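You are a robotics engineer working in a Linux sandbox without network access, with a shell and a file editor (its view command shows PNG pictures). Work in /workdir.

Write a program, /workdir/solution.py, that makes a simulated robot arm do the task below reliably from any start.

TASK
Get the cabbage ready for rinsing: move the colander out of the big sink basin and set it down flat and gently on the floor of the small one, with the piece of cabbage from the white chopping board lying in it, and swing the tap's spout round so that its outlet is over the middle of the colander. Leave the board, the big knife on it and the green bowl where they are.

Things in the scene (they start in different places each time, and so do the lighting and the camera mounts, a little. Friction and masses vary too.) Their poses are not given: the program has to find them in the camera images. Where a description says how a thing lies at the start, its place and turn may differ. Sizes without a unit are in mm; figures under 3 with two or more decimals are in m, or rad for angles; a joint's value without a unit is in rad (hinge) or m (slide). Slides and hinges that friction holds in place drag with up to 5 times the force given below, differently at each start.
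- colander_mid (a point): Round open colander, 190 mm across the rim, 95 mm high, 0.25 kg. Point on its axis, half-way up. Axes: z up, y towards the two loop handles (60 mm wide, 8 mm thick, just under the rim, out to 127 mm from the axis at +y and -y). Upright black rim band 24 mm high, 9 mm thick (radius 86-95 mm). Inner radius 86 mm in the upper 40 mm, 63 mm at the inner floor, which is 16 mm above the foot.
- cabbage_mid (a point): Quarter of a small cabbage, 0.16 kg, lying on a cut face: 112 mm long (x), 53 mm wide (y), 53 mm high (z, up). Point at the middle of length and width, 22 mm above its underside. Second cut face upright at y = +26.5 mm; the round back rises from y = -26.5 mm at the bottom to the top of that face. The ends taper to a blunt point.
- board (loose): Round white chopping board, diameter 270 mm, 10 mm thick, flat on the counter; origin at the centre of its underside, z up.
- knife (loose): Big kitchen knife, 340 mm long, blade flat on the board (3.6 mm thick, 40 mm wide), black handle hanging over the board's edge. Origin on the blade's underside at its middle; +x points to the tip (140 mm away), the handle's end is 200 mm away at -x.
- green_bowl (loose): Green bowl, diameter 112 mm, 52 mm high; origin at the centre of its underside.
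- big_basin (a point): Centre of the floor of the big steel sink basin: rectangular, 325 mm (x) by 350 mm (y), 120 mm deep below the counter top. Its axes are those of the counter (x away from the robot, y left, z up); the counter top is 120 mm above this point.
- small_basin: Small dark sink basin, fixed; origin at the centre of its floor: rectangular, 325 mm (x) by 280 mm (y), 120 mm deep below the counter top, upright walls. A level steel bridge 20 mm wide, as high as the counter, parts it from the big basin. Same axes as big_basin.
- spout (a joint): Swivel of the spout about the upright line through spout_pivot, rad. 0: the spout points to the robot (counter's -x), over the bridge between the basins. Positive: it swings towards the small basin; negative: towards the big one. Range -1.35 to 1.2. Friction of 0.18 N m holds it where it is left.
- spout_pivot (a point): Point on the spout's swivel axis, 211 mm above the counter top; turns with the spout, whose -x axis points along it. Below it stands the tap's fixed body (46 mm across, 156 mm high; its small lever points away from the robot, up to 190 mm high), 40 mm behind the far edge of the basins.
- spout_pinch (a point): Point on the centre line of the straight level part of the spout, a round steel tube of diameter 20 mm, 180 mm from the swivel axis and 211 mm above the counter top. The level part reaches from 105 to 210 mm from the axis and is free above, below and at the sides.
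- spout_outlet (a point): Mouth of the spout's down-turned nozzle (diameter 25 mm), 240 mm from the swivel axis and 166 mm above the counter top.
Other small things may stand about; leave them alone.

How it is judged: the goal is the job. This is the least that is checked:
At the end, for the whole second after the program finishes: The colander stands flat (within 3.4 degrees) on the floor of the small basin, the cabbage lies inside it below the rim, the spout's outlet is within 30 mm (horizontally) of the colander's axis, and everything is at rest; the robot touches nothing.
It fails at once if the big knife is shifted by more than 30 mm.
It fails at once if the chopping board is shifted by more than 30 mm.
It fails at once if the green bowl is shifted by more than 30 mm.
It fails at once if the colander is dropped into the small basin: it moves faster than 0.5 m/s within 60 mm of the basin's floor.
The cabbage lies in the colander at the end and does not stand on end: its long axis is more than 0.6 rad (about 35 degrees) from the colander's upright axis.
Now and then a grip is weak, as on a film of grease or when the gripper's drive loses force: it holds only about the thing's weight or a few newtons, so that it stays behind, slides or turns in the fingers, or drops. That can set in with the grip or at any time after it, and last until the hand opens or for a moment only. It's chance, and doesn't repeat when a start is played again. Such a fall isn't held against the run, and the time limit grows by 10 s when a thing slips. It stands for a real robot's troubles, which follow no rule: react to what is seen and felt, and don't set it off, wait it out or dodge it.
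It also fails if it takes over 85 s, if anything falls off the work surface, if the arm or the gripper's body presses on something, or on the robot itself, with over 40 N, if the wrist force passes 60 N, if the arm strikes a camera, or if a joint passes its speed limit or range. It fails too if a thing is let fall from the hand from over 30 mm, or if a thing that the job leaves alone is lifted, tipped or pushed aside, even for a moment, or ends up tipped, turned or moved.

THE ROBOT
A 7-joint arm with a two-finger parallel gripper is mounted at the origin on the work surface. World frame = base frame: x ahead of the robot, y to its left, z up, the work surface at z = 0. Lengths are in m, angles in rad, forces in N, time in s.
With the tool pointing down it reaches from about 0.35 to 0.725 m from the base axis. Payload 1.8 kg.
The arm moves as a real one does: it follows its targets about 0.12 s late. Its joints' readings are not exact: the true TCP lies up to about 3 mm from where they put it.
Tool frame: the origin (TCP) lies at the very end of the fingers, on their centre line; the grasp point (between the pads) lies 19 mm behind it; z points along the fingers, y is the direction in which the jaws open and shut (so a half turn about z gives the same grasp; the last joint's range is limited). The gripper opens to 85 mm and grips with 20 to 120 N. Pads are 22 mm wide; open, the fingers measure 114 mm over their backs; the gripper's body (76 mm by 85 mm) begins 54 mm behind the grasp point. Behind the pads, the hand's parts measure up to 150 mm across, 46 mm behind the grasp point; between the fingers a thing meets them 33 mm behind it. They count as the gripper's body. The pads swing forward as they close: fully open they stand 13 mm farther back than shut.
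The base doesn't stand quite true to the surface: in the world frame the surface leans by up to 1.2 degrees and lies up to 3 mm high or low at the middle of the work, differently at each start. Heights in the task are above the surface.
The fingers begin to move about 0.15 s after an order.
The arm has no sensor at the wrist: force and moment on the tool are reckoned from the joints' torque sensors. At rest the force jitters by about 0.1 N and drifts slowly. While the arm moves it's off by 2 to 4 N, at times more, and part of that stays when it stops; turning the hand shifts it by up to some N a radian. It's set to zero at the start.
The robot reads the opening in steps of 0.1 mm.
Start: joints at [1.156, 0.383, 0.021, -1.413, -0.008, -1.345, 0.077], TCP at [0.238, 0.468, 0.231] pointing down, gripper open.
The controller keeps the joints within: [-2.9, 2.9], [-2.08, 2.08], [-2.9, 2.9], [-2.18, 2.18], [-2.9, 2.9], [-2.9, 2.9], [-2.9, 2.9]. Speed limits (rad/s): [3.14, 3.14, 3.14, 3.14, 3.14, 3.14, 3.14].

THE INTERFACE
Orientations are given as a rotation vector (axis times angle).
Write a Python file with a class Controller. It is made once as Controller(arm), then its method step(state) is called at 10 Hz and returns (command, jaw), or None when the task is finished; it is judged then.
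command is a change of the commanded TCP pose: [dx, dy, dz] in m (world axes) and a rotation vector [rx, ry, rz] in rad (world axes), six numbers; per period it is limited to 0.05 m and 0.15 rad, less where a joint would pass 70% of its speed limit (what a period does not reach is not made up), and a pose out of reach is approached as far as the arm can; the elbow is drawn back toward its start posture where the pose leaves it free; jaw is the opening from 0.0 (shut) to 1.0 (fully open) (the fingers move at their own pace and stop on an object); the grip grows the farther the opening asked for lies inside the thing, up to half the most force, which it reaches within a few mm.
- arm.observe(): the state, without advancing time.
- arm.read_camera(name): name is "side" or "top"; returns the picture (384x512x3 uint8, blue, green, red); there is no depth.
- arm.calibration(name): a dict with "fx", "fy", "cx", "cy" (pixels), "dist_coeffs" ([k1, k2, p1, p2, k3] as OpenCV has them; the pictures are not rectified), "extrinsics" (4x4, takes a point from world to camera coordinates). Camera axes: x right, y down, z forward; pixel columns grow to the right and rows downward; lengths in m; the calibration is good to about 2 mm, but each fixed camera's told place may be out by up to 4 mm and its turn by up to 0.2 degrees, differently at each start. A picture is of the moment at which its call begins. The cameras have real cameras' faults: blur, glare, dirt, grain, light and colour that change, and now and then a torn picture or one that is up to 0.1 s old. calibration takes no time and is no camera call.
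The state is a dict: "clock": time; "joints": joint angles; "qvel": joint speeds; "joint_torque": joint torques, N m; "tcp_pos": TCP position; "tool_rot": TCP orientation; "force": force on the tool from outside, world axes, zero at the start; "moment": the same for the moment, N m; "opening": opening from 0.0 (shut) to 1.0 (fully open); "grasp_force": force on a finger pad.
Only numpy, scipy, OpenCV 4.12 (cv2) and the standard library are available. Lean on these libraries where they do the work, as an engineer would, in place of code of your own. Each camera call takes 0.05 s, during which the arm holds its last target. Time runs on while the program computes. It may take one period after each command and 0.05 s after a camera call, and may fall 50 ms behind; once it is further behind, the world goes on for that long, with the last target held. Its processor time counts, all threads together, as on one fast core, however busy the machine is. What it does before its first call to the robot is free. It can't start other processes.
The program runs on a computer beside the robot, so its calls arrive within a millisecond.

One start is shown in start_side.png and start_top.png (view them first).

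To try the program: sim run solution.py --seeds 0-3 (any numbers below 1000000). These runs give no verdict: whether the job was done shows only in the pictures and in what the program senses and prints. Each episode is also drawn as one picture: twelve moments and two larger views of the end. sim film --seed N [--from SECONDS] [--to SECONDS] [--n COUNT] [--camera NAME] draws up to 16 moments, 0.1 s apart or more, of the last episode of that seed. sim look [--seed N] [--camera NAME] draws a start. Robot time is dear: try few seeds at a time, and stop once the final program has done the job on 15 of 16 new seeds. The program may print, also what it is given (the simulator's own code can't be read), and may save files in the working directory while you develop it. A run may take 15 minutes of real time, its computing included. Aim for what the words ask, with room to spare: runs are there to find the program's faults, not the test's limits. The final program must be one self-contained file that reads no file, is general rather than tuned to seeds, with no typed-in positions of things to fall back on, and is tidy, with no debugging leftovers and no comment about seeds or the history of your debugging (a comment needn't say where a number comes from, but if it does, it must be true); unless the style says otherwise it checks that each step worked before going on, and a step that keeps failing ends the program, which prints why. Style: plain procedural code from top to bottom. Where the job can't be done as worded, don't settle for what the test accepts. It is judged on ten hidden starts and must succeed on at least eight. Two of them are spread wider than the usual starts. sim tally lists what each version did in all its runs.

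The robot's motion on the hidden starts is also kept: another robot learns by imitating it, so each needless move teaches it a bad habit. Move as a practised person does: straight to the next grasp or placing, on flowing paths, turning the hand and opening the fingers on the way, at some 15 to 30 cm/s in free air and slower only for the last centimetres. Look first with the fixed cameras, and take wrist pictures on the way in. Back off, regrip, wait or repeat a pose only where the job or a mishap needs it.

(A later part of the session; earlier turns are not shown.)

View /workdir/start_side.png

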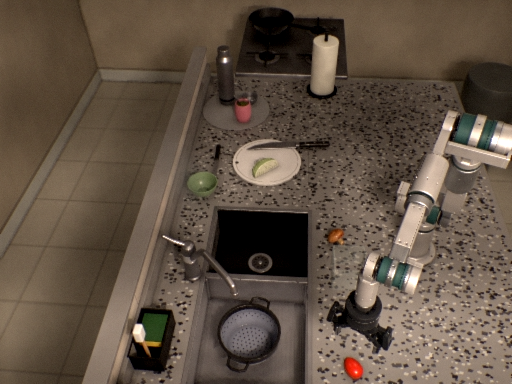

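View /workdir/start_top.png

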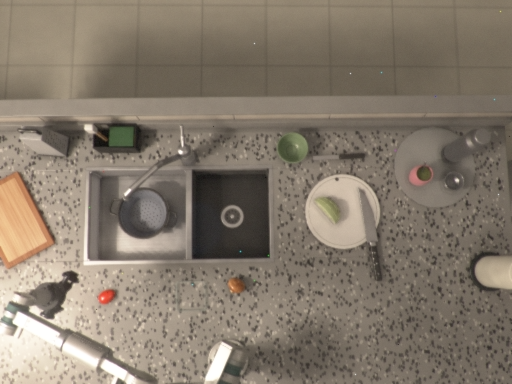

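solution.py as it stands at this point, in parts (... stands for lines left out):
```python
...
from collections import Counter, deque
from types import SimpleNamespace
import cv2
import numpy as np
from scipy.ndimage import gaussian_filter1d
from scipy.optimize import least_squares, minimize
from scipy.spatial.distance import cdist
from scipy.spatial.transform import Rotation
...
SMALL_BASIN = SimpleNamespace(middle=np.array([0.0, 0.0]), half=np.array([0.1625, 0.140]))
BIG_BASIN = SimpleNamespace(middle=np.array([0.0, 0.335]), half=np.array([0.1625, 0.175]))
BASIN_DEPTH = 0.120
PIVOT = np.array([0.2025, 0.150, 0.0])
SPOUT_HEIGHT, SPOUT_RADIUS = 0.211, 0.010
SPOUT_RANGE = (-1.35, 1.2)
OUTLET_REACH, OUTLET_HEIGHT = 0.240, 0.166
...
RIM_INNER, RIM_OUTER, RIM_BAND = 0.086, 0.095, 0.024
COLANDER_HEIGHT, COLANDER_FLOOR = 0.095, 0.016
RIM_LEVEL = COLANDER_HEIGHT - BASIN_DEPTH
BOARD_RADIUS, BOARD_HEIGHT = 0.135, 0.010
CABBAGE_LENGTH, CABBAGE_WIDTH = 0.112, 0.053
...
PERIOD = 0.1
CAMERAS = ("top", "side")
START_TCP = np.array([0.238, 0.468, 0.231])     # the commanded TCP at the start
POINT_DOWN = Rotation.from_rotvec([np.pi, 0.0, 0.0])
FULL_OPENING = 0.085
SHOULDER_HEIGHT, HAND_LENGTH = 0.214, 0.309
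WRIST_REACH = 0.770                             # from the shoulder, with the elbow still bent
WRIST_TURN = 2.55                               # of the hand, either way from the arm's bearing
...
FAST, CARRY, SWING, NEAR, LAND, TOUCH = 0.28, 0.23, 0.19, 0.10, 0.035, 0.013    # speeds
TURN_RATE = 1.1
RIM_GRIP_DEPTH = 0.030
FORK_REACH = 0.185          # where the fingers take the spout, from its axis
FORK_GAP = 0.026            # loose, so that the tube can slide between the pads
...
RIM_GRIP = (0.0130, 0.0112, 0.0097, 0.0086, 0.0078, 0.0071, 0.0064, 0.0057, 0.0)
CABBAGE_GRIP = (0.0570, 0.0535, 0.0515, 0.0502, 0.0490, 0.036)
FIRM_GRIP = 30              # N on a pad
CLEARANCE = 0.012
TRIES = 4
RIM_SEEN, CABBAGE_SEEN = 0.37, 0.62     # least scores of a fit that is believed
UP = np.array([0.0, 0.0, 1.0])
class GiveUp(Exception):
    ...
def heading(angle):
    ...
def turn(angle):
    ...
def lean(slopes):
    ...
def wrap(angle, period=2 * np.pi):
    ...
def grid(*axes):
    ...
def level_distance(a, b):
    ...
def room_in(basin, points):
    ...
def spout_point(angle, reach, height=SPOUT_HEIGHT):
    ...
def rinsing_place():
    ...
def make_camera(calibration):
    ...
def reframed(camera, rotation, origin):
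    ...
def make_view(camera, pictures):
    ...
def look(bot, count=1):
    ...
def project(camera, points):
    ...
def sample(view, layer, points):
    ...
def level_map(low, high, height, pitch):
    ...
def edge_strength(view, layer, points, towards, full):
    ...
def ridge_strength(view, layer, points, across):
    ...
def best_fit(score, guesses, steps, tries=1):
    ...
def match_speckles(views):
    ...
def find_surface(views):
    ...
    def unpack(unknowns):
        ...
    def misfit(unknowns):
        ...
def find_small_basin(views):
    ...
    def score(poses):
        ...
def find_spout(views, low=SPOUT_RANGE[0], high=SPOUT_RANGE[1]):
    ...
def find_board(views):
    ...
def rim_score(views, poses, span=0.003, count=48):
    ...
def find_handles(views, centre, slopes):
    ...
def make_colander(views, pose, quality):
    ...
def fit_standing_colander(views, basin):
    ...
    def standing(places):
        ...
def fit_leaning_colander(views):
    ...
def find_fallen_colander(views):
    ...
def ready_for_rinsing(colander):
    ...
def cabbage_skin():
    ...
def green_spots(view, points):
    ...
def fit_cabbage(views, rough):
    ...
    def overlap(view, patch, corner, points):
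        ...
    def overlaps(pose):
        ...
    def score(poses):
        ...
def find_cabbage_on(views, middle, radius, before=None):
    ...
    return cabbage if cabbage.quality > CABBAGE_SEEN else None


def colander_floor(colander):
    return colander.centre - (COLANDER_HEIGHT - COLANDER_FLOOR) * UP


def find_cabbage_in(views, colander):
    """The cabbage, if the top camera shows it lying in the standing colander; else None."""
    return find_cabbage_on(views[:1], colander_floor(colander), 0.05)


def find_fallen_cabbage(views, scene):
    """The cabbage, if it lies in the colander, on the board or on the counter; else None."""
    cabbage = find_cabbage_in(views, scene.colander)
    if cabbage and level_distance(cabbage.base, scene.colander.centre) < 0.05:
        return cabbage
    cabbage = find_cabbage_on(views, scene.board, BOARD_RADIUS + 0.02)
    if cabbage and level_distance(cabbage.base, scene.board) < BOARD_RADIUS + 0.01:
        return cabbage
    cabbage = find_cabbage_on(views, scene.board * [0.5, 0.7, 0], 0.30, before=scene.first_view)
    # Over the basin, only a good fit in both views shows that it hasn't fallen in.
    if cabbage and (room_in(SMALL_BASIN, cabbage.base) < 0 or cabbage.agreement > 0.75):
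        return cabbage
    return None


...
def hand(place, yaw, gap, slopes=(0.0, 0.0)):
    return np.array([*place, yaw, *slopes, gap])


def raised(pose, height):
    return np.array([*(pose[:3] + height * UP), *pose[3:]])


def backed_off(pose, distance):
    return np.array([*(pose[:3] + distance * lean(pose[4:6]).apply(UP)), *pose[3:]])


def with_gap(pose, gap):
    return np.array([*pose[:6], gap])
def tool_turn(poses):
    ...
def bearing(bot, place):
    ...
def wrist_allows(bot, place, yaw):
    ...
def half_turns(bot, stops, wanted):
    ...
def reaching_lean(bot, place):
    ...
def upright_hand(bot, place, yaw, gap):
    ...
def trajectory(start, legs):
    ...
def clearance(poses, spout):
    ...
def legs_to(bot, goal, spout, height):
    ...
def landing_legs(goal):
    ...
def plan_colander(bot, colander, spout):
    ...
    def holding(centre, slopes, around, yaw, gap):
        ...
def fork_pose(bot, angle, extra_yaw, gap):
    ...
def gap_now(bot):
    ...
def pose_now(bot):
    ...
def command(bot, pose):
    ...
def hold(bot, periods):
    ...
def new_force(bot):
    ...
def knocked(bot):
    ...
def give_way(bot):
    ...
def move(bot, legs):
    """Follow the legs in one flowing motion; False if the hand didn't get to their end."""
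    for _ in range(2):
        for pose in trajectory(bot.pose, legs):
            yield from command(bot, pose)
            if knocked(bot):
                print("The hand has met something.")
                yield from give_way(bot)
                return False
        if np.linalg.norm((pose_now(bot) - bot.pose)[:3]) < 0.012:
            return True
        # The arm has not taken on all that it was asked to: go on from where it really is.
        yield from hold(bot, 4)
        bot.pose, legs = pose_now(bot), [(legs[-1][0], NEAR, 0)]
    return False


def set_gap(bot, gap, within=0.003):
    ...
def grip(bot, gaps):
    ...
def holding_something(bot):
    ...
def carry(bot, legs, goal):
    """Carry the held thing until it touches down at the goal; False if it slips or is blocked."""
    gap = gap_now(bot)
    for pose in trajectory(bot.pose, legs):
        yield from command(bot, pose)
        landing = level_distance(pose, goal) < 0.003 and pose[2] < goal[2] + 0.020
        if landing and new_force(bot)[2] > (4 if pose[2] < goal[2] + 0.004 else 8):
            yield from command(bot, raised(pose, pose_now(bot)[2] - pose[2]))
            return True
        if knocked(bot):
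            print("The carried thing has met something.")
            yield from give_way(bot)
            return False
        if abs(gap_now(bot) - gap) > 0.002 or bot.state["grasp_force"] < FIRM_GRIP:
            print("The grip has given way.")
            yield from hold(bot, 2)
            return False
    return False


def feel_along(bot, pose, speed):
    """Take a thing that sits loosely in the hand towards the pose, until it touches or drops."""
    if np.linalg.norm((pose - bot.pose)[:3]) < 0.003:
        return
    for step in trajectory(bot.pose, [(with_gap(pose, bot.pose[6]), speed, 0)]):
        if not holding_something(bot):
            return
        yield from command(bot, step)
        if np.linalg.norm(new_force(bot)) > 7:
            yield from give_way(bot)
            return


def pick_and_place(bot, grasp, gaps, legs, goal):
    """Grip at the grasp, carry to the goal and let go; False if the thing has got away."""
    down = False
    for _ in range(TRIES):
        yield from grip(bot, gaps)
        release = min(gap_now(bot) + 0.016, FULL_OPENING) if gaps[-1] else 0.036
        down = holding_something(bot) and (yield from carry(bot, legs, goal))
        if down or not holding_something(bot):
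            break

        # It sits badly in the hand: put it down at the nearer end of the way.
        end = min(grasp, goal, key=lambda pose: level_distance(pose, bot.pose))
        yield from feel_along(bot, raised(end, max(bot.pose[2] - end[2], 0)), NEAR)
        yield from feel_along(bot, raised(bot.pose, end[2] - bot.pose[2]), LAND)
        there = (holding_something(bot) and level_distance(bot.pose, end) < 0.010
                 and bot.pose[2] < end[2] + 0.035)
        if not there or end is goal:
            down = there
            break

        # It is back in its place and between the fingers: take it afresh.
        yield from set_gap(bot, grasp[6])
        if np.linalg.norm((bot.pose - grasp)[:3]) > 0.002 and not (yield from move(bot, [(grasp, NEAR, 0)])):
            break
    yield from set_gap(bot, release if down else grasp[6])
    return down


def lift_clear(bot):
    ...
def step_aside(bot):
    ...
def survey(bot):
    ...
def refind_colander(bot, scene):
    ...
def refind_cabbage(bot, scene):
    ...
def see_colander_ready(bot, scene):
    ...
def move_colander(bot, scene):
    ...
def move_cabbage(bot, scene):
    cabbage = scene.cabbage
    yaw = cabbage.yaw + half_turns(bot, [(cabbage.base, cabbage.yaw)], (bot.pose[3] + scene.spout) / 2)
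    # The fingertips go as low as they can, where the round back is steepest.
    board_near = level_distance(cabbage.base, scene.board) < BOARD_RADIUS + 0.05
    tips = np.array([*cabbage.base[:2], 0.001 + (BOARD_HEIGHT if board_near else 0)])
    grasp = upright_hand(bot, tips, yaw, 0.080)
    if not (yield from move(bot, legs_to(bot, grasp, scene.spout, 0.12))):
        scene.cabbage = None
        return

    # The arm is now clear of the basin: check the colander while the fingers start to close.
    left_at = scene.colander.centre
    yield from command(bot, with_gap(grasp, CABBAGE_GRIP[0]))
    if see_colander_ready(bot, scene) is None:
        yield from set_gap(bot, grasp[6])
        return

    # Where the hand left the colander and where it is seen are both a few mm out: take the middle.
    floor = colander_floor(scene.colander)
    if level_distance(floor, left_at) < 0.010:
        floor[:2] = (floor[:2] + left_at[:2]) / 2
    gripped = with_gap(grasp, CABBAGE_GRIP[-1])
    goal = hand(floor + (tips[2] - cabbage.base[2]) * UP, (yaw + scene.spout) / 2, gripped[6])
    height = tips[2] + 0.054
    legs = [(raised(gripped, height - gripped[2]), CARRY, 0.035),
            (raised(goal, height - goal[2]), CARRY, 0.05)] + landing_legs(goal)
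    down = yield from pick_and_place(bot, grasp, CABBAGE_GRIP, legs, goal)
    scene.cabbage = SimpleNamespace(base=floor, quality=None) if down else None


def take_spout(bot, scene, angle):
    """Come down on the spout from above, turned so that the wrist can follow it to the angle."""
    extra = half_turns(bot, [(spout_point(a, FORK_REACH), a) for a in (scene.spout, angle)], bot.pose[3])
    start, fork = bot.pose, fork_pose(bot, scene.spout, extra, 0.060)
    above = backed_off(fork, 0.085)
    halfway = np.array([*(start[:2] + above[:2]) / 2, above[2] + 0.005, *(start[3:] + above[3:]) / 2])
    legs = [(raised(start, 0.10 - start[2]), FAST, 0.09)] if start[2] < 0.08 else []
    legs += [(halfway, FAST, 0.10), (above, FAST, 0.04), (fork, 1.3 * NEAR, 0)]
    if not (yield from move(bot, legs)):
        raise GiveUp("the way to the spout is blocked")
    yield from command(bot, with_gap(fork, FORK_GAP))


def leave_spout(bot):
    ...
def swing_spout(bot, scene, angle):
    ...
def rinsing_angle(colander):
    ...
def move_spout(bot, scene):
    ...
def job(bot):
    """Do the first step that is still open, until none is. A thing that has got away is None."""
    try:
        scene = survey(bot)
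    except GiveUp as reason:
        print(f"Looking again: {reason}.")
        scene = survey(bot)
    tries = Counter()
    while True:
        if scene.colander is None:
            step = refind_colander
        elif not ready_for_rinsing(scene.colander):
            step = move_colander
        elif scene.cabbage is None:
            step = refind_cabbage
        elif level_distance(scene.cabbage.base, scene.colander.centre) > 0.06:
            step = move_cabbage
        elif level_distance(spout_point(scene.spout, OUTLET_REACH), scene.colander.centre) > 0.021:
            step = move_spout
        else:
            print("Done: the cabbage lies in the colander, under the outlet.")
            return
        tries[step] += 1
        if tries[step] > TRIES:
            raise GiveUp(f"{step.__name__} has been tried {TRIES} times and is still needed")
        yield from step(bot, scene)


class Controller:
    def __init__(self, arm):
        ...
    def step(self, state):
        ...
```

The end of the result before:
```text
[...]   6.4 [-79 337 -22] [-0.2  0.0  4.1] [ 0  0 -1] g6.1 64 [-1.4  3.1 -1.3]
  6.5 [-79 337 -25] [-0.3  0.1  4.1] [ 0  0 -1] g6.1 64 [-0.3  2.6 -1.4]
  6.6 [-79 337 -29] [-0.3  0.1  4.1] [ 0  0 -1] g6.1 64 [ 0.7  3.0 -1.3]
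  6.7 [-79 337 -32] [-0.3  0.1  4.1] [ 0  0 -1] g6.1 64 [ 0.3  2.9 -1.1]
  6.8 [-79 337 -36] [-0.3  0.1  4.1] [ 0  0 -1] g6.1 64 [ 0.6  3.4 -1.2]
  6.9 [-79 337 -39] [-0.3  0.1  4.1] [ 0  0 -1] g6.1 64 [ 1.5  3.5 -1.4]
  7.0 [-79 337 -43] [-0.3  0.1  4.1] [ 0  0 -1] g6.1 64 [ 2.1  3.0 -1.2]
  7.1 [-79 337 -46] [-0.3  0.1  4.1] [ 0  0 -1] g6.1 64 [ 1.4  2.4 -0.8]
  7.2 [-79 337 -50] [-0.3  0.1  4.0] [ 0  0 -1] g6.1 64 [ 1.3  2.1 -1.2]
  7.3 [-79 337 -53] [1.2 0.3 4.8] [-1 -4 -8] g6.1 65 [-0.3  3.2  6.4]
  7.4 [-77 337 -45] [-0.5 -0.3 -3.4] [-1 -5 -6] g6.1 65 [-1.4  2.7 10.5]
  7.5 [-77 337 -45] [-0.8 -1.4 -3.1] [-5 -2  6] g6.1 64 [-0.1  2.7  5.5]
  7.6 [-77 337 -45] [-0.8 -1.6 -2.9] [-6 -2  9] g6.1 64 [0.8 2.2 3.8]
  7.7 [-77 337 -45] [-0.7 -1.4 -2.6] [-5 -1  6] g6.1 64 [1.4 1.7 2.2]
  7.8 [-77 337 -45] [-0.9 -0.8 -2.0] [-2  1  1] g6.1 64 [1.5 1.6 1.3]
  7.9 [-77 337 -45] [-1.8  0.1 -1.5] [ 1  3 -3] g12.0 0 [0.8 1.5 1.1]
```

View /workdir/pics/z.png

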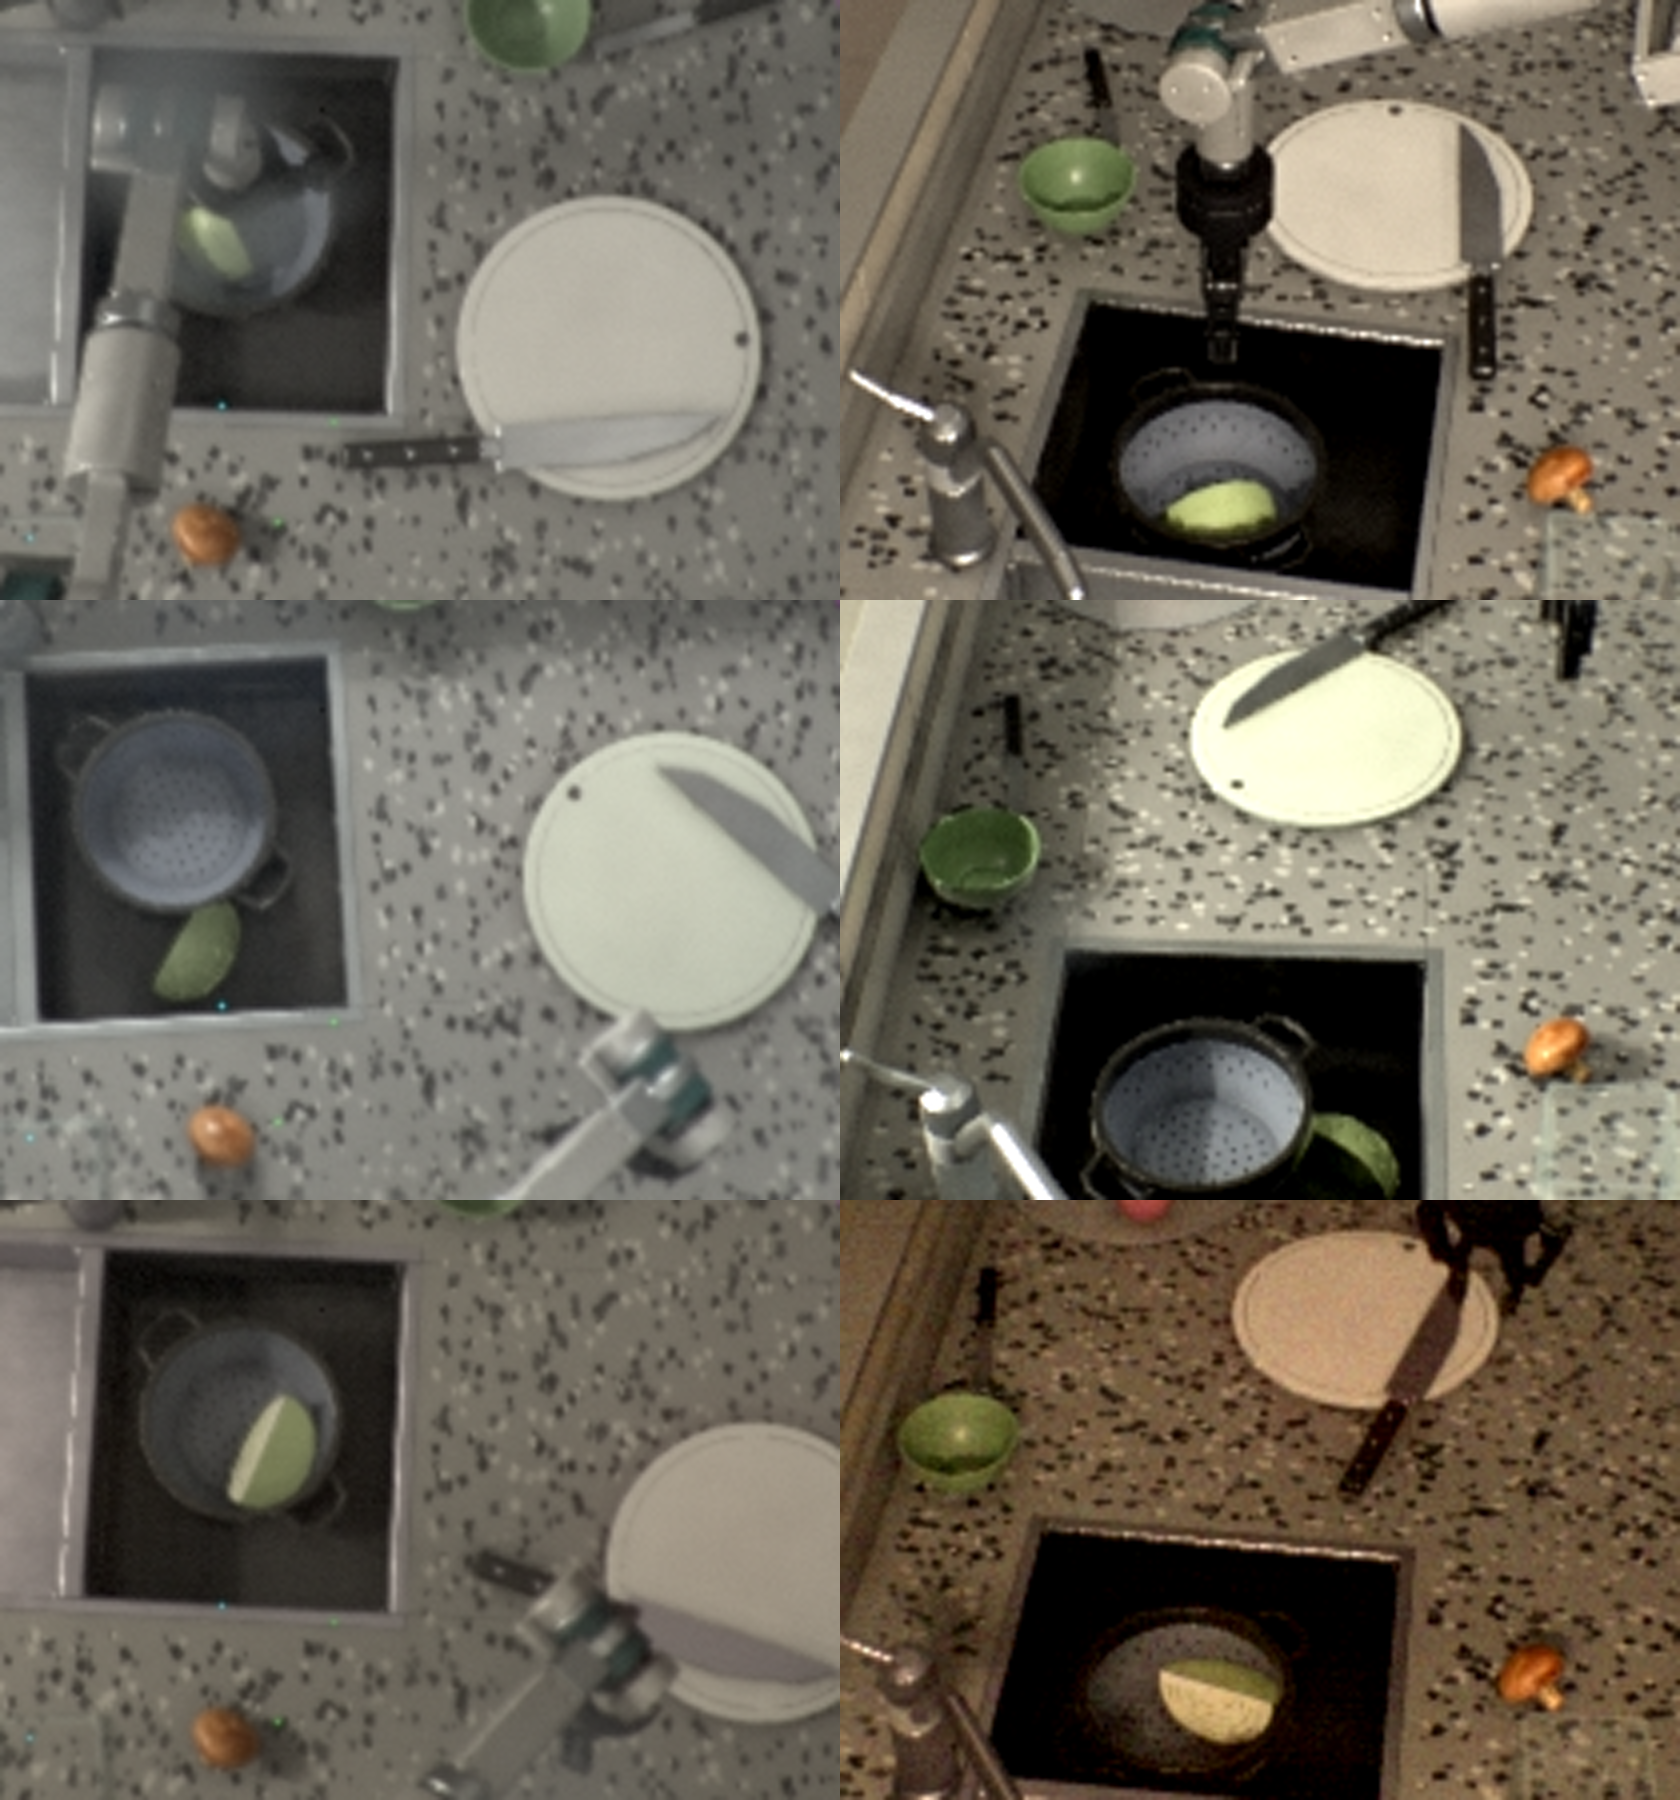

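```bash
cd /workdir; python3 - <<'E'
s=open('solution.py').read()
def rep(a,b):
    global s
    assert s.count(a)==1,(s.count(a),a); s=s.replace(a,b)
rep('''    return find_cabbage_on(views[:1], colander_floor(colander), 0.05)
''','''    cabbage = find_cabbage_on(views[:1], colander_floor(colander), 0.06)
    return cabbage if cabbage and lies_in(cabbage, colander) else None
''')
rep('''def find_cabbage_in''','''def lies_in(cabbage, colander):
    return level_distance(cabbage.base, colander.centre) < RIM_INNER - 0.018


def find_cabbage_in''')
rep('''    if cabbage and level_distance(cabbage.base, scene.colander.centre) < 0.05:
''','''    if cabbage:
''')
rep("elif level_distance(scene.cabbage.base, scene.colander.centre) > 0.06:","elif not lies_in(scene.cabbage, scene.colander):")
rep("0.001 + (BOARD_HEIGHT","0.004 + (BOARD_HEIGHT")
rep("height = tips[2] + 0.054","height = tips[2] + 0.052")
rep('''        yield from feel_along(bot, raised(bot.pose, end[2] - bot.pose[2]), LAND)
''','''        yield from feel_along(bot, lowering_legs(bot.pose, end[2]))
''')
rep("yield from feel_along(bot, raised(end, max(bot.pose[2] - end[2], 0)), NEAR)",'''if level_distance(bot.pose, end) > 0.003:
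            over = with_gap(at_height(end, max(bot.pose[2], end[2])), gaps[-1])
            yield from feel_along(bot, [(over, NEAR, 0)])''')
rep('''        yield from feel_along(bot, lowering_legs(bot.pose, end[2]))
''','''        yield from feel_along(bot, [(at_height(bot.pose, min(bot.pose[2], end[2] + 0.055)), NEAR, 0),
                                    (at_height(bot.pose, end[2]), LAND, 0)])
''')
i=s.index("def feel_along");j=s.index("        if not holding_something(bot):",i)
s=s[:i]+'''def feel_along(bot, legs):
    """Take a thing that sits loosely in the hand along the legs, until it touches or drops."""
    for pose in trajectory(bot.pose, legs):
'''+s[j:]
rep("yield from command(bot, step)","yield from command(bot, pose)")
rep('''def backed_off''','''def at_height(pose, height):
    return raised(pose, height - pose[2])


def backed_off''')
rep("raised(pose, pose_now(bot)[2] - pose[2])","at_height(pose, pose_now(bot)[2])")
rep('''    legs = [(raised(gripped, height - gripped[2]), CARRY, 0.035),
            (raised(goal, height - goal[2]), CARRY, 0.05)] + landing_legs(goal)
''','''    legs = [(at_height(gripped, height), CARRY, 0.035), (at_height(goal, height), CARRY, 0.05)]
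    legs += landing_legs(goal)
''')
rep("raised(start, 0.10 - start[2])","at_height(start, 0.10)")
open('solution.py','w').write(s)
E
sed -n '/^# -* planning/,$p' solution.py; awk 'length>100' solution.py | wc -l; wc -l solution.py
```

```bash
cd /workdir; cat solution.py devtail.py > dev.py; sim run dev.py --seeds 26,31,41,48,50,54 | grep -v "^    0.0 f" | sed 's/slopes=\[0. 0.\] //; s/agreement.*//'
```

```text
# ---------------------------------------------------------------- planning
# A hand pose is [x, y, z, yaw, lean x, lean y, gap between the pads]. The jaws open across the yaw.
# A leg of a path is (hand pose, speed, how far before the pose the corner is cut).

def hand(place, yaw, gap, slopes=(0.0, 0.0)):
    return np.array([*place, yaw, *slopes, gap])


def raised(pose, height):
    return np.array([*(pose[:3] + height * UP), *pose[3:]])


def at_height(pose, height):
    return raised(pose, height - pose[2])


def backed_off(pose, distance):
    return np.array([*(pose[:3] + distance * lean(pose[4:6]).apply(UP)), *pose[3:]])


def with_gap(pose, gap):
    return np.array([*pose[:6], gap])


def tool_turn(poses):
    return lean(poses[..., 4:6]) * turn(poses[..., 3]) * POINT_DOWN


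def bearing(bot, place):
    """Direction of a place from the robot's base."""
    return np.arctan2(*(place[:2] - bot.base[:2])[::-1])


def wrist_allows(bot, place, yaw):
    return abs(bearing(bot, place) - yaw) < WRIST_TURN


def half_turns(bot, stops, wanted):
    """The half turn, if any, to add to the yaws of stops (place, yaw): the grasp stays the same.

    The wrist must allow all the stops, and the first yaw should come out near wanted.
    """
    nearest = np.pi * np.round((wanted - stops[0][1]) / np.pi)
    return min(nearest + np.array([0, -np.pi, np.pi]),
               key=lambda extra: (not all(wrist_allows(bot, place, yaw + extra) for place, yaw in stops),
                                  abs(stops[0][1] + extra - wanted)))


def reaching_lean(bot, place):
    """The least outward lean of the hand with which the arm reaches the place."""
    angles = np.arange(0, 0.6, 0.002)
    stretch = np.hypot(level_distance(place, bot.base) - HAND_LENGTH * np.sin(angles),
                       place[2] + HAND_LENGTH * np.cos(angles) - SHOULDER_HEIGHT)
    if stretch.min() > WRIST_REACH:
        raise GiveUp(f"the place {np.round(place, 2)} is out of the arm's reach")
    return angles[np.argmax(stretch <= WRIST_REACH)] * heading(bearing(bot, place) - np.pi / 2)[:2]


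def upright_hand(bot, place, yaw, gap):
    return hand(place, yaw, gap, reaching_lean(bot, place))


def trajectory(start, legs):
    """One hand pose per period along the legs, with smooth changes of speed."""
    poses, speeds = [start], []
    for k, (corner, speed, cut) in enumerate(legs):
        if cut == 0:
            poses.append(corner)
            speeds.append(speed)
            continue
        following, next_speed, next_cut = legs[k + 1]
        enter, leave = (corner + (end - corner) * min(most, cut / (np.linalg.norm((end - corner)[:3]) + 1e-9))
                        for end, most in ((poses[-1], 1), (following, 0.5 if next_cut else 1)))
        for u in np.linspace(0, 1, 9):
            poses.append((1 - u) ** 2 * enter + 2 * u * (1 - u) * corner + u ** 2 * leave)
            speeds.append(speed + u * (next_speed - speed))
    steps = np.diff(poses, axis=0)
    spans = np.maximum(np.linalg.norm(steps[:, :3], axis=1) / speeds,
                       np.linalg.norm(steps[:, 3:6], axis=1) / TURN_RATE)
    times = np.concatenate([[0], np.cumsum(spans + 1e-6)])
    fine = np.arange(-0.16, times[-1] + 0.24, PERIOD / 5)
    path = np.column_stack([np.interp(fine, times, column) for column in np.transpose(poses)])
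    path = gaussian_filter1d(path, 5, axis=0, mode="nearest", truncate=2)[5::5]
    path[-1] = legs[-1][0]
    return path


def clearance(poses, spout):
    """Least distance, over the poses, of the hand and wrist from the counter and the tap."""
    # Balls (sideways from the centre line, sideways per gap, behind the TCP, radius).
    balls = np.array([(side * y, side * share, z, radius) for side in (-1, 1) for y, share, z, radius in (
        (0.007, 0.5, 0.014, 0.012), (0.022, 0.3, 0.050, 0.018), (0.043, 0.15, 0.085, 0.020))]
        + [(0, 0, z, 0.043) for z in (0.115, 0.140, 0.165)]
        + [(0, 0, z, 0.032) for z in (0.205, 0.235, 0.265)] + [(0, 0, HAND_LENGTH, 0.060)])
    axes = tool_turn(poses).as_matrix()[:, None]
    sideways = balls[:, 0] + balls[:, 1] * poses[:, 6:]
    centres = poses[:, None, :3] + sideways[..., None] * axes[..., 1] - balls[:, 2:3] * axes[..., 2]

    inside = np.maximum(np.maximum(room_in(SMALL_BASIN, centres), room_in(BIG_BASIN, centres)), 0)
    counter = np.minimum(np.hypot(inside, np.maximum(centres[..., 2], 0)), centres[..., 2] + BASIN_DEPTH)

    reach = np.linspace(0, OUTLET_REACH, 25)
    tube = spout_point(spout, reach, np.interp(reach, [0, 0.105, 0.210, 0.235, OUTLET_REACH],
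                                               [0.10, SPOUT_HEIGHT, SPOUT_HEIGHT, 0.195, 0.175]))
    body = PIVOT + np.outer(np.linspace(0, 0.17, 9), UP)
    flat = centres.reshape(-1, 3)
    tap = np.minimum(cdist(flat, tube).min(1) - 0.0125, cdist(flat, body).min(1) - 0.023)
    return np.min(np.minimum(counter, tap.reshape(counter.shape)) - balls[:, 3])


def legs_to(bot, goal, spout, height):
    """Legs from where the hand is to the goal: out, across at the height or above the spout, in."""
    start = bot.pose
    above = backed_off(goal, max(height - goal[2], 0.06))
    if not goal[4:6].any():
        above = upright_hand(bot, above[:3], goal[3], goal[6])
    last = [(above, FAST, 0.07), (backed_off(goal, 0.035), FAST, 0), (goal, NEAR, 0)]
    first = [(backed_off(start, height - start[2]), FAST, 0.08)] if start[2] < height - 0.02 else []
    path = trajectory(start, first + last)
    if clearance(path[path[:, 2] > 0.08], spout) > CLEARANCE:
        return first + last
    high = [upright_hand(bot, np.array([*pose[:2], SPOUT_HEIGHT + 0.07]), pose[3], pose[6])
            for pose in (start, above)]
    return [(pose, FAST, 0.04) for pose in high] + last


def landing_legs(goal):
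    """The last centimetres of setting a thing down, which end a little below the goal."""
    return [(raised(goal, 0.050), CARRY, 0), (raised(goal, 0.020), NEAR, 0),
            (raised(goal, 0.003), LAND, 0), (raised(goal, -0.012), TOUCH, 0)]


def plan_colander(bot, colander, spout):
    """Grasp on the rim, carrying legs, set-down pose, and the clearance that they leave."""
    target = rinsing_place()
    tilt = np.linalg.norm(colander.slopes)
    # With its handles on a diagonal, the colander has room on all sides in the small basin.
    askew = wrap(colander.handles - np.pi / 2, np.pi)
    twists = [diagonal - askew for diagonal in (0.65, -0.65, np.pi - 0.65, 0.65 - np.pi)]
    if abs(askew) > 0.65:
        twists.append(0.0)

    def holding(centre, slopes, around, yaw, gap):
        offset = (RIM_INNER + RIM_OUTER) / 2 * heading(around) - RIM_GRIP_DEPTH * UP
        return hand(centre + lean(slopes).apply(offset), yaw, gap, slopes)

    # Places on the rim, from a handle: the pads lie flattest at the first three.
    options = []
    for degrees, half, twist, side in grid([60, 90, 120, 45, 135], [0, np.pi], twists, [-3, -1, 1]):
        around = (colander.handles + np.radians(degrees) + half) % (2 * np.pi)
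        yaw = around + side * np.pi / 2
        grasp = holding(colander.centre, colander.slopes, around, yaw, 0.044)
        goal = holding(target, (0, 0), around + twist, yaw + twist, 0.0)
        if wrist_allows(bot, grasp, grasp[3]) and wrist_allows(bot, goal, goal[3]):
            effort = abs(around - np.pi) + abs(twist) + 0.3 * abs(yaw - bot.pose[3])
            options.append((effort + (2 if degrees % 30 else 0), around, grasp, goal))

    plans = []
    for _, around, grasp, goal in sorted(options, key=lambda option: option[0]):
        gripped = with_gap(grasp, 0.0)
        if tilt == 0 and room_in(SMALL_BASIN, colander.centre) > 0:
            legs = [(raised(gripped, 0.05), NEAR, 0.02), (raised(goal, 0.05), NEAR, 0.02)]
            legs += landing_legs(goal)[1:]
        else:
            rim = np.array([min(colander.centre[0], 0.01), colander.centre[1], COLANDER_HEIGHT + 0.033])
            legs = [(raised(gripped, 0.05 + 0.1 * tilt), CARRY, 0.02),
                    (holding(rim, (0, 0), around, grasp[3], 0.0), CARRY, 0.04),
                    (raised(goal, rim[2] - RIM_LEVEL), CARRY, 0.04)] + landing_legs(goal)
        poses = np.vstack([grasp, backed_off(grasp, 0.04), backed_off(grasp, 0.08),
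                           trajectory(gripped, legs)])
        plans.append(SimpleNamespace(grasp=grasp, legs=legs, goal=goal, room=clearance(poses, spout)))
        if plans[-1].room > CLEARANCE:
            break
    return max(plans, key=lambda plan: plan.room)


def fork_pose(bot, angle, extra_yaw, gap):
    """The hand pose with the spout's tube between the pads."""
    tube = spout_point(angle, FORK_REACH)
    return backed_off(hand(tube, angle + extra_yaw, gap, reaching_lean(bot, tube + 0.06 * UP)), -0.021)


# ---------------------------------------------------------------- moving and feeling

def gap_now(bot):
    return bot.state["opening"] * FULL_OPENING


def pose_now(bot):
    """The hand pose by the arm's own readings, with the gap last asked for."""
    tool = bot.axes.inv() * Rotation.from_rotvec(bot.state["tool_rot"]) * POINT_DOWN.inv()
    tilt = Rotation.align_vectors(tool.apply(UP), UP)[0]
    yaw = bot.pose[3] + wrap((tilt.inv() * tool).as_rotvec()[2] - bot.pose[3])
    place = bot.axes.inv().apply(bot.state["tcp_pos"] - bot.origin)
    return hand(place, yaw, bot.pose[6], tilt.as_rotvec()[:2])


def command(bot, pose):
    """Spend one period going to the hand pose."""
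    shift = bot.axes.apply(pose[:3] - bot.pose[:3])
    twist = bot.axes.apply((tool_turn(pose) * tool_turn(bot.pose).inv()).as_rotvec())
    bot.pose = pose
    bot.forces.append(bot.state["force"])
    bot.state = yield [*shift, *twist], float(np.clip(pose[6] / FULL_OPENING, 0, 1))


def hold(bot, periods):
    for _ in range(periods):
        yield from command(bot, bot.pose)


def new_force(bot):
    """The change of the force on the tool over the last few periods, which drift doesn't spoil."""
    return bot.state["force"] - np.median(bot.forces, axis=0)


def knocked(bot):
    return np.linalg.norm(new_force(bot)) > 15 and np.linalg.norm(bot.state["force"]) > 12


def give_way(bot):
    """Stop pushing against whatever has been met."""
    place = pose_now(bot)[:3]
    ahead = bot.pose[:3] - place
    back = 0.003 * ahead / (np.linalg.norm(ahead) + 1e-6)
    yield from command(bot, np.array([*(place - back), *bot.pose[3:]]))
    yield from hold(bot, 3)


def move(bot, legs):
    """Follow the legs in one flowing motion; False if the hand didn't get to their end."""
    for _ in range(2):
        for pose in trajectory(bot.pose, legs):
            yield from command(bot, pose)
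            if knocked(bot):
                print("The hand has met something.")
                yield from give_way(bot)
                return False
        if np.linalg.norm((pose_now(bot) - bot.pose)[:3]) < 0.012:
            return True
        # The arm has not taken on all that it was asked to: go on from where it really is.
        yield from hold(bot, 4)
        bot.pose, legs = pose_now(bot), [(legs[-1][0], NEAR, 0)]
    return False


def set_gap(bot, gap, within=0.003):
    """Open or close the fingers, and wait until they are there or press on something."""
    closing = gap < gap_now(bot)
    for _ in range(6):
        yield from command(bot, with_gap(bot.pose, gap))
        if abs(gap_now(bot) - gap) < within or (closing and bot.state["grasp_force"] > FIRM_GRIP):
            break


def grip(bot, gaps):
    if gap_now(bot) > gaps[0] + 0.012:
        yield from set_gap(bot, gaps[0], within=0.012)
    for gap in gaps[1:-1]:
        yield from command(bot, with_gap(bot.pose, gap))
    yield from set_gap(bot, gaps[-1])
    bot.forces.extend([bot.state["force"]] * bot.forces.maxlen)     # the grip's own push is no knock


def holding_something(bot):
    return gap_now(bot) > bot.pose[6] + 0.002


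def carry(bot, legs, goal):
    """Carry the held thing until it touches down at the goal; False if it slips or is blocked."""
    gap = gap_now(bot)
    for pose in trajectory(bot.pose, legs):
        yield from command(bot, pose)
        landing = level_distance(pose, goal) < 0.003 and pose[2] < goal[2] + 0.020
        if landing and new_force(bot)[2] > (4 if pose[2] < goal[2] + 0.004 else 8):
            yield from command(bot, at_height(pose, pose_now(bot)[2]))
            return True
        if knocked(bot):
            print("The carried thing has met something.")
            yield from give_way(bot)
            return False
        if abs(gap_now(bot) - gap) > 0.002 or bot.state["grasp_force"] < FIRM_GRIP:
            print("The grip has given way.")
            yield from hold(bot, 2)
            return False
    return False


def feel_along(bot, legs):
    """Take a thing that sits loosely in the hand along the legs, until it touches or drops."""
    for pose in trajectory(bot.pose, legs):
        if not holding_something(bot):
            return
        yield from command(bot, pose)
        if np.linalg.norm(new_force(bot)) > 7:
            yield from give_way(bot)
            return


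def pick_and_place(bot, grasp, gaps, legs, goal):
    """Grip at the grasp, carry to the goal and let go; False if the thing has got away."""
    down = False
    for _ in range(TRIES):
        yield from grip(bot, gaps)
        release = min(gap_now(bot) + 0.016, FULL_OPENING) if gaps[-1] else 0.036
        down = holding_something(bot) and (yield from carry(bot, legs, goal))
        if down or not holding_something(bot):
            break

        # It sits badly in the hand: put it down at the nearer end of the way.
        end = min(grasp, goal, key=lambda pose: level_distance(pose, bot.pose))
        if level_distance(bot.pose, end) > 0.003:
            over = with_gap(at_height(end, max(bot.pose[2], end[2])), gaps[-1])
            yield from feel_along(bot, [(over, NEAR, 0)])
        yield from feel_along(bot, [(at_height(bot.pose, min(bot.pose[2], end[2] + 0.055)), NEAR, 0),
                                    (at_height(bot.pose, end[2]), LAND, 0)])
        there = (holding_something(bot) and level_distance(bot.pose, end) < 0.010
                 and bot.pose[2] < end[2] + 0.035)
        if not there or end is goal:
            down = there
            break

        # It is back in its place and between the fingers: take it afresh.
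        yield from set_gap(bot, grasp[6])
        if np.linalg.norm((bot.pose - grasp)[:3]) > 0.002 and not (yield from move(bot, [(grasp, NEAR, 0)])):
            break
    yield from set_gap(bot, release if down else grasp[6])
    return down


def lift_clear(bot):
    """After a mishap: take the hand out of the way upwards, while things come to rest."""
    if bot.pose[2] < 0.11:
        yield from move(bot, [(backed_off(bot.pose, 0.13 - bot.pose[2]), CARRY, 0)])
    yield from hold(bot, 3)


def step_aside(bot):
    """Swing the arm to the right, where it hides neither the sink nor what was under the hand."""
    direction = max(min(bearing(bot, bot.pose), bearing(bot, rinsing_place())) - 0.75, -1.45)
    place = np.array([*(bot.base + 0.45 * heading(direction))[:2], max(bot.pose[2], 0.17)])
    yaw = np.clip(bot.pose[3], direction - 2.2, direction + 2.2)
    yield from move(bot, [(hand(place, yaw, bot.pose[6]), FAST, 0)])


# ---------------------------------------------------------------- the job

def survey(bot):
    """Set up the counter frame from the first pictures, and find everything in it."""
    bot.cameras = [make_camera(bot.arm.calibration(name)) for name in CAMERAS]
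    tilt, origin, views = find_surface(look(bot, 3))
    views = [reframed(view, tilt, origin) for view in views]
    middle, twist = find_small_basin(views)
    views = bot.cameras = [reframed(view, twist, middle) for view in views]
    bot.axes, bot.origin = tilt * twist, origin + tilt.apply(middle)
    bot.base = bot.axes.inv().apply(-bot.origin)

    fingers = (bot.axes.inv() * Rotation.from_rotvec(bot.state["tool_rot"])).apply([1, 0, 0])
    bot.pose = hand(bot.axes.inv().apply(START_TCP - bot.origin), np.arctan2(fingers[1], fingers[0]),
                    FULL_OPENING, -twist.inv().apply(tilt.as_rotvec())[:2])

    board = find_board(views)
    scene = SimpleNamespace(
        first_view=views[0], board=board, spout=find_spout(views),
        colander=fit_standing_colander(views, BIG_BASIN),
        cabbage=find_cabbage_on(views, board, BOARD_RADIUS - 0.02))
    for name, seen in (("colander", scene.colander.quality > RIM_SEEN),
                       ("spout", scene.spout is not None), ("cabbage", scene.cabbage is not None)):
        if not seen:
            raise GiveUp(f"the {name} is not to be seen")
    return scene


def refind_colander(bot, scene):
    yield from lift_clear(bot)
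    views = look(bot, 3)
    colander = fit_standing_colander(views, BIG_BASIN)
    if colander.quality < 0.53 or room_in(BIG_BASIN, colander.centre) < 0.13:
        colander = find_fallen_colander(views)
    if colander is None or colander.quality < (0.6 if colander.slopes.any() else 0.53):
        yield from step_aside(bot)
        colander = find_fallen_colander(look(bot, 3))
    if colander is None:
        raise GiveUp("the colander is not to be seen in a pose from which it could be picked up")
    scene.colander = colander


def refind_cabbage(bot, scene):
    yield from lift_clear(bot)
    # From the side, the board can be seen under the lifted hand.
    cabbage = find_cabbage_on(look(bot, 3)[1:], scene.board, BOARD_RADIUS - 0.02)
    if cabbage is None or cabbage.quality < 0.88:
        yield from step_aside(bot)
        views = see_colander_ready(bot, scene)      # the falling cabbage may have upset it
        if views is None:
            return
        cabbage = find_fallen_cabbage(views, scene)
    if cabbage is None:
        raise GiveUp("the cabbage is not to be seen in a place from which it could be picked up")
    scene.cabbage = cabbage


def see_colander_ready(bot, scene):
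    """Check that the colander stands where it was left. Returns the views, or None if it doesn't."""
    for count in (1, 3):
        views = look(bot, count)
        seen = fit_standing_colander(views, SMALL_BASIN)
        if (seen.quality > RIM_SEEN and ready_for_rinsing(seen)
                and level_distance(seen.centre, scene.colander.centre) < 0.022):
            scene.colander = seen
            return views
    print("The colander doesn't stand where it was left.")
    scene.colander = None
    return None


def move_colander(bot, scene):
    plan = plan_colander(bot, scene.colander, scene.spout)
    aside = SPOUT_RANGE[0] + 0.12
    if plan.room < CLEARANCE and plan_colander(bot, scene.colander, aside).room > plan.room + 0.005:
        yield from take_spout(bot, scene, aside)
        yield from swing_spout(bot, scene, aside)
        plan = plan_colander(bot, scene.colander, scene.spout)
    if plan.room < 0:
        raise GiveUp("there is no room for the hand at the colander's rim")

    scene.colander = None
    if ((yield from move(bot, legs_to(bot, plan.grasp, scene.spout, 0.10)))
            and (yield from pick_and_place(bot, plan.grasp, RIM_GRIP, plan.legs, plan.goal))):
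        scene.colander = SimpleNamespace(centre=rinsing_place(), slopes=np.zeros(2))


def move_cabbage(bot, scene):
    cabbage = scene.cabbage
    yaw = cabbage.yaw + half_turns(bot, [(cabbage.base, cabbage.yaw)], (bot.pose[3] + scene.spout) / 2)
    # The fingertips go as low as they can, where the round back is steepest.
    board_near = level_distance(cabbage.base, scene.board) < BOARD_RADIUS + 0.05
    tips = np.array([*cabbage.base[:2], 0.004 + (BOARD_HEIGHT if board_near else 0)])
    grasp = upright_hand(bot, tips, yaw, 0.080)
    if not (yield from move(bot, legs_to(bot, grasp, scene.spout, 0.12))):
        scene.cabbage = None
        return

    # The arm is now clear of the basin: check the colander while the fingers start to close.
    left_at = scene.colander.centre
    yield from command(bot, with_gap(grasp, CABBAGE_GRIP[0]))
    if see_colander_ready(bot, scene) is None:
        yield from set_gap(bot, grasp[6])
        return

    # Where the hand left the colander and where it is seen are both a few mm out: take the middle.
    floor = colander_floor(scene.colander)
    if level_distance(floor, left_at) < 0.010:
        floor[:2] = (floor[:2] + left_at[:2]) / 2
    gripped = with_gap(grasp, CABBAGE_GRIP[-1])
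    goal = hand(floor + (tips[2] - cabbage.base[2]) * UP, (yaw + scene.spout) / 2, gripped[6])
    height = tips[2] + 0.052
    legs = [(at_height(gripped, height), CARRY, 0.035), (at_height(goal, height), CARRY, 0.05)]
    legs += landing_legs(goal)
    down = yield from pick_and_place(bot, grasp, CABBAGE_GRIP, legs, goal)
    scene.cabbage = SimpleNamespace(base=floor, quality=None) if down else None


def take_spout(bot, scene, angle):
    """Come down on the spout from above, turned so that the wrist can follow it to the angle."""
    extra = half_turns(bot, [(spout_point(a, FORK_REACH), a) for a in (scene.spout, angle)], bot.pose[3])
    start, fork = bot.pose, fork_pose(bot, scene.spout, extra, 0.060)
    above = backed_off(fork, 0.085)
    halfway = np.array([*(start[:2] + above[:2]) / 2, above[2] + 0.005, *(start[3:] + above[3:]) / 2])
    legs = [(at_height(start, 0.10), FAST, 0.09)] if start[2] < 0.08 else []
    legs += [(halfway, FAST, 0.10), (above, FAST, 0.04), (fork, 1.3 * NEAR, 0)]
    if not (yield from move(bot, legs)):
        raise GiveUp("the way to the spout is blocked")
    yield from command(bot, with_gap(fork, FORK_GAP))


def leave_spout(bot):
    yield from set_gap(bot, 0.050)
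    yield from move(bot, [(backed_off(bot.pose, 0.075), FAST, 0)])


def swing_spout(bot, scene, angle):
    """Swing the spout, which is between the fingers, to the angle; let go and see where it is."""
    extra = bot.pose[3] - scene.spout
    slack = np.sign(angle - scene.spout) * (FORK_GAP / 2 - SPOUT_RADIUS) / FORK_REACH
    arc = np.linspace(scene.spout, angle + slack, 20)[1:]
    yield from move(bot, [(fork_pose(bot, a, extra, FORK_GAP), SWING, 0) for a in arc])
    yield from leave_spout(bot)
    for count in (1, 3):
        views = look(bot, count)
        seen = find_spout(views[1:], angle - 0.2, angle + 0.2)      # the arm hides it from above
        if seen is not None and abs(seen - angle) < 0.05:
            break
    else:
        seen = find_spout(views) or seen
    if seen is None:
        raise GiveUp("the spout is not to be seen")
    scene.spout = seen


def rinsing_angle(colander):
    return np.arctan2(*(PIVOT - colander.centre)[1::-1])


def move_spout(bot, scene):
    yield from take_spout(bot, scene, rinsing_angle(scene.colander))

    # The arm is now clear of the basin: check what was put there while the fingers close.
    if scene.cabbage.quality is None:
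        views = see_colander_ready(bot, scene)
        scene.cabbage = views and (find_cabbage_in(views, scene.colander)
                                   or find_cabbage_in(look(bot, 3), scene.colander))
    if scene.cabbage is None:
        print("The cabbage is not seen lying in the colander.")
        yield from leave_spout(bot)
    else:
        yield from swing_spout(bot, scene, rinsing_angle(scene.colander))


def job(bot):
    """Do the first step that is still open, until none is. A thing that has got away is None."""
    try:
        scene = survey(bot)
    except GiveUp as reason:
        print(f"Looking again: {reason}.")
        scene = survey(bot)
    tries = Counter()
    while True:
        if scene.colander is None:
            step = refind_colander
        elif not ready_for_rinsing(scene.colander):
            step = move_colander
        elif scene.cabbage is None:
            step = refind_cabbage
        elif not lies_in(scene.cabbage, scene.colander):
            step = move_cabbage
        elif level_distance(spout_point(scene.spout, OUTLET_REACH), scene.colander.centre) > 0.021:
            step = move_spout
        else:
            print("Done: the cabbage lies in the colander, under the outlet.")
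            return
        tries[step] += 1
        if tries[step] > TRIES:
            raise GiveUp(f"{step.__name__} has been tried {TRIES} times and is still needed")
        yield from step(bot, scene)


class Controller:
    def __init__(self, arm):
        self.bot = SimpleNamespace(arm=arm, forces=deque(maxlen=5))
        self.job = None

    def step(self, state):
        try:
            if self.job is None:
                self.bot.state = state
                self.job = job(self.bot)
                return next(self.job)
            return self.job.send(state)
        except StopIteration:
            return None
        except GiveUp as reason:
            print(f"Stopping: {reason}.")
            return None
22
1048 solution.py
```

```text
seed 26: ran (24.48 s, 0.18 s of it while the program computed)
  peaks (forces smoothed over 0.04 s; joint_speed as a share of its limit): {'wrist_N': 10.91, 'joint_speed': 0.55}
  printed:
    0.0 plan_colander (np.float64(1.74), np.float64(1.44), np.float64(0.029))
    7.7 carry True gap 6.6 -> 6.4 dz -0.0
    11.2 fit_standing_colander centre=[ 0.014  0.004 -0.025] quality=0.785 handles=0.92
    15.9 carry True gap 49.9 -> 49.3 dz -0.4
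    19.3 fit_standing_colander centre=[ 0.014  0.003 -0.025] quality=0.674 handles=0.92
    19.3 fit_cabbage base=[ 0.011  0.004 -0.104] yaw=3.336 quality=0.9670000076293945 
    23.1 find_spout 0.672
    23.1 Done: the cabbage lies in the colander, under the outlet.
    23.1 log 43473
seed 31: ran (24.14 s, 0.24 s of it while the program computed)
  peaks (forces smoothed over 0.04 s; joint_speed as a share of its limit): {'wrist_N': 12.25, 'joint_speed': 0.45}
  printed:
    0.0 plan_colander (np.float64(1.74), np.float64(1.44), np.float64(0.029))
    7.7 carry True gap 6.7 -> 6.5 dz -0.3
    11.1 fit_standing_colander centre=[ 0.018  0.003 -0.025] quality=0.713 handles=0.92
    15.7 carry True gap 50.0 -> 49.6 dz 0.1
    19.0 fit_standing_colander centre=[ 0.016  0.001 -0.025] quality=0.562 handles=0.92
    19.0 fit_cabbage base=[ 0.019 -0.    -0.104] yaw=3.35 quality=0.8709999918937683 
    22.7 find_spout 0.713
    22.7 Done: the cabbage lies in the colander, under the outlet.
    22.7 log 70825
seed 41: ran (24.22 s, 0.12 s of it while the program computed)
  peaks (forces smoothed over 0.04 s; joint_speed as a share of its limit): {'wrist_N': 10.23, 'joint_speed': 0.49}
  printed:
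    0.0 plan_colander (np.float64(1.7), np.float64(2.22), np.float64(0.031))
    7.8 carry True gap 6.6 -> 6.4 dz -0.2
    12.2 fit_standing_colander centre=[ 0.013 -0.001 -0.025] quality=0.686 handles=2.2
    16.6 carry True gap 49.9 -> 49.3 dz 0.5
    19.9 fit_standing_colander centre=[ 0.012 -0.002 -0.025] quality=0.59 handles=2.22
    19.9 fit_cabbage base=[ 0.015  0.001 -0.104] yaw=5.508 quality=0.9589999914169312 
    22.8 find_spout 0.674
    22.8 Done: the cabbage lies in the colander, under the outlet.
    22.8 log 90352
seed 48: ran (23.02 s, 0.23 s of it while the program computed)
  peaks (forces smoothed over 0.04 s; joint_speed as a share of its limit): {'wrist_N': 11.09, 'joint_speed': 0.5}
  printed:
    0.0 plan_colander (np.float64(1.54), np.float64(0.92), np.float64(0.038))
    7.5 carry True gap 6.6 -> 6.4 dz -0.4
    10.9 fit_standing_colander centre=[ 0.016 -0.003 -0.025] quality=0.776 handles=0.92
    15.4 carry True gap 49.9 -> 49.4 dz -1.2
    18.7 fit_standing_colander centre=[ 0.014 -0.003 -0.025] quality=0.582 handles=0.92
    18.7 fit_cabbage base=[ 0.018  0.001 -0.104] yaw=2.549 quality=0.9629999995231628 
    21.6 find_spout 0.668
    21.6 Done: the cabbage lies in the colander, under the outlet.
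    21.6 log 94285
seed 50: ran (23.8 s, 0.2 s of it while the program computed)
  peaks (forces smoothed over 0.04 s; joint_speed as a share of its limit): {'wrist_N': 11.17, 'joint_speed': 0.42}
  printed:
    0.0 plan_colander (np.float64(1.64), np.float64(2.22), np.float64(0.026))
    7.9 carry True gap 6.7 -> 6.5 dz -0.8
    11.7 fit_standing_colander centre=[ 0.009  0.    -0.025] quality=0.759 handles=2.22
    16.2 carry True gap 49.9 -> 49.5 dz 1.0
    19.5 fit_standing_colander centre=[ 0.01   0.    -0.025] quality=0.564 handles=2.22
    19.5 fit_cabbage base=[ 0.011 -0.001 -0.104] yaw=2.672 quality=0.9610000252723694 
    22.4 find_spout 0.653
    22.4 Done: the cabbage lies in the colander, under the outlet.
    22.4 log 79951
seed 54: ran (22.8 s, 0.2 s of it while the program computed)
  peaks (forces smoothed over 0.04 s; joint_speed as a share of its limit): {'wrist_N': 11.21, 'joint_speed': 0.46}
  printed:
    0.0 plan_colander (np.float64(1.7), np.float64(1.44), np.float64(0.022))
    7.5 carry True gap 6.7 -> 6.5 dz -0.5
    10.6 fit_standing_colander centre=[ 0.017  0.002 -0.025] quality=0.741 handles=0.92
    14.8 carry True gap 50.1 -> 49.7 dz 0.4
    18.2 fit_standing_colander centre=[ 0.017  0.002 -0.025] quality=0.598 handles=0.92
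    18.2 fit_cabbage base=[ 0.02  -0.001 -0.104] yaw=0.187 quality=0.9620000123977661 
    21.4 find_spout 0.666
    21.4 Done: the cabbage lies in the colander, under the outlet.
    21.4 log 40785
seed 26 drawn, picture: /workdir/pics/film_95_26.png
seed 31 drawn, picture: /workdir/pics/film_95_31.png
seed 41 drawn, picture: /workdir/pics/film_95_41.png
seed 48 drawn, picture: /workdir/pics/film_95_48.png
seed 50 drawn, picture: /workdir/pics/film_95_50.png
seed 54 drawn, picture: /workdir/pics/film_95_54.png
6 run
```

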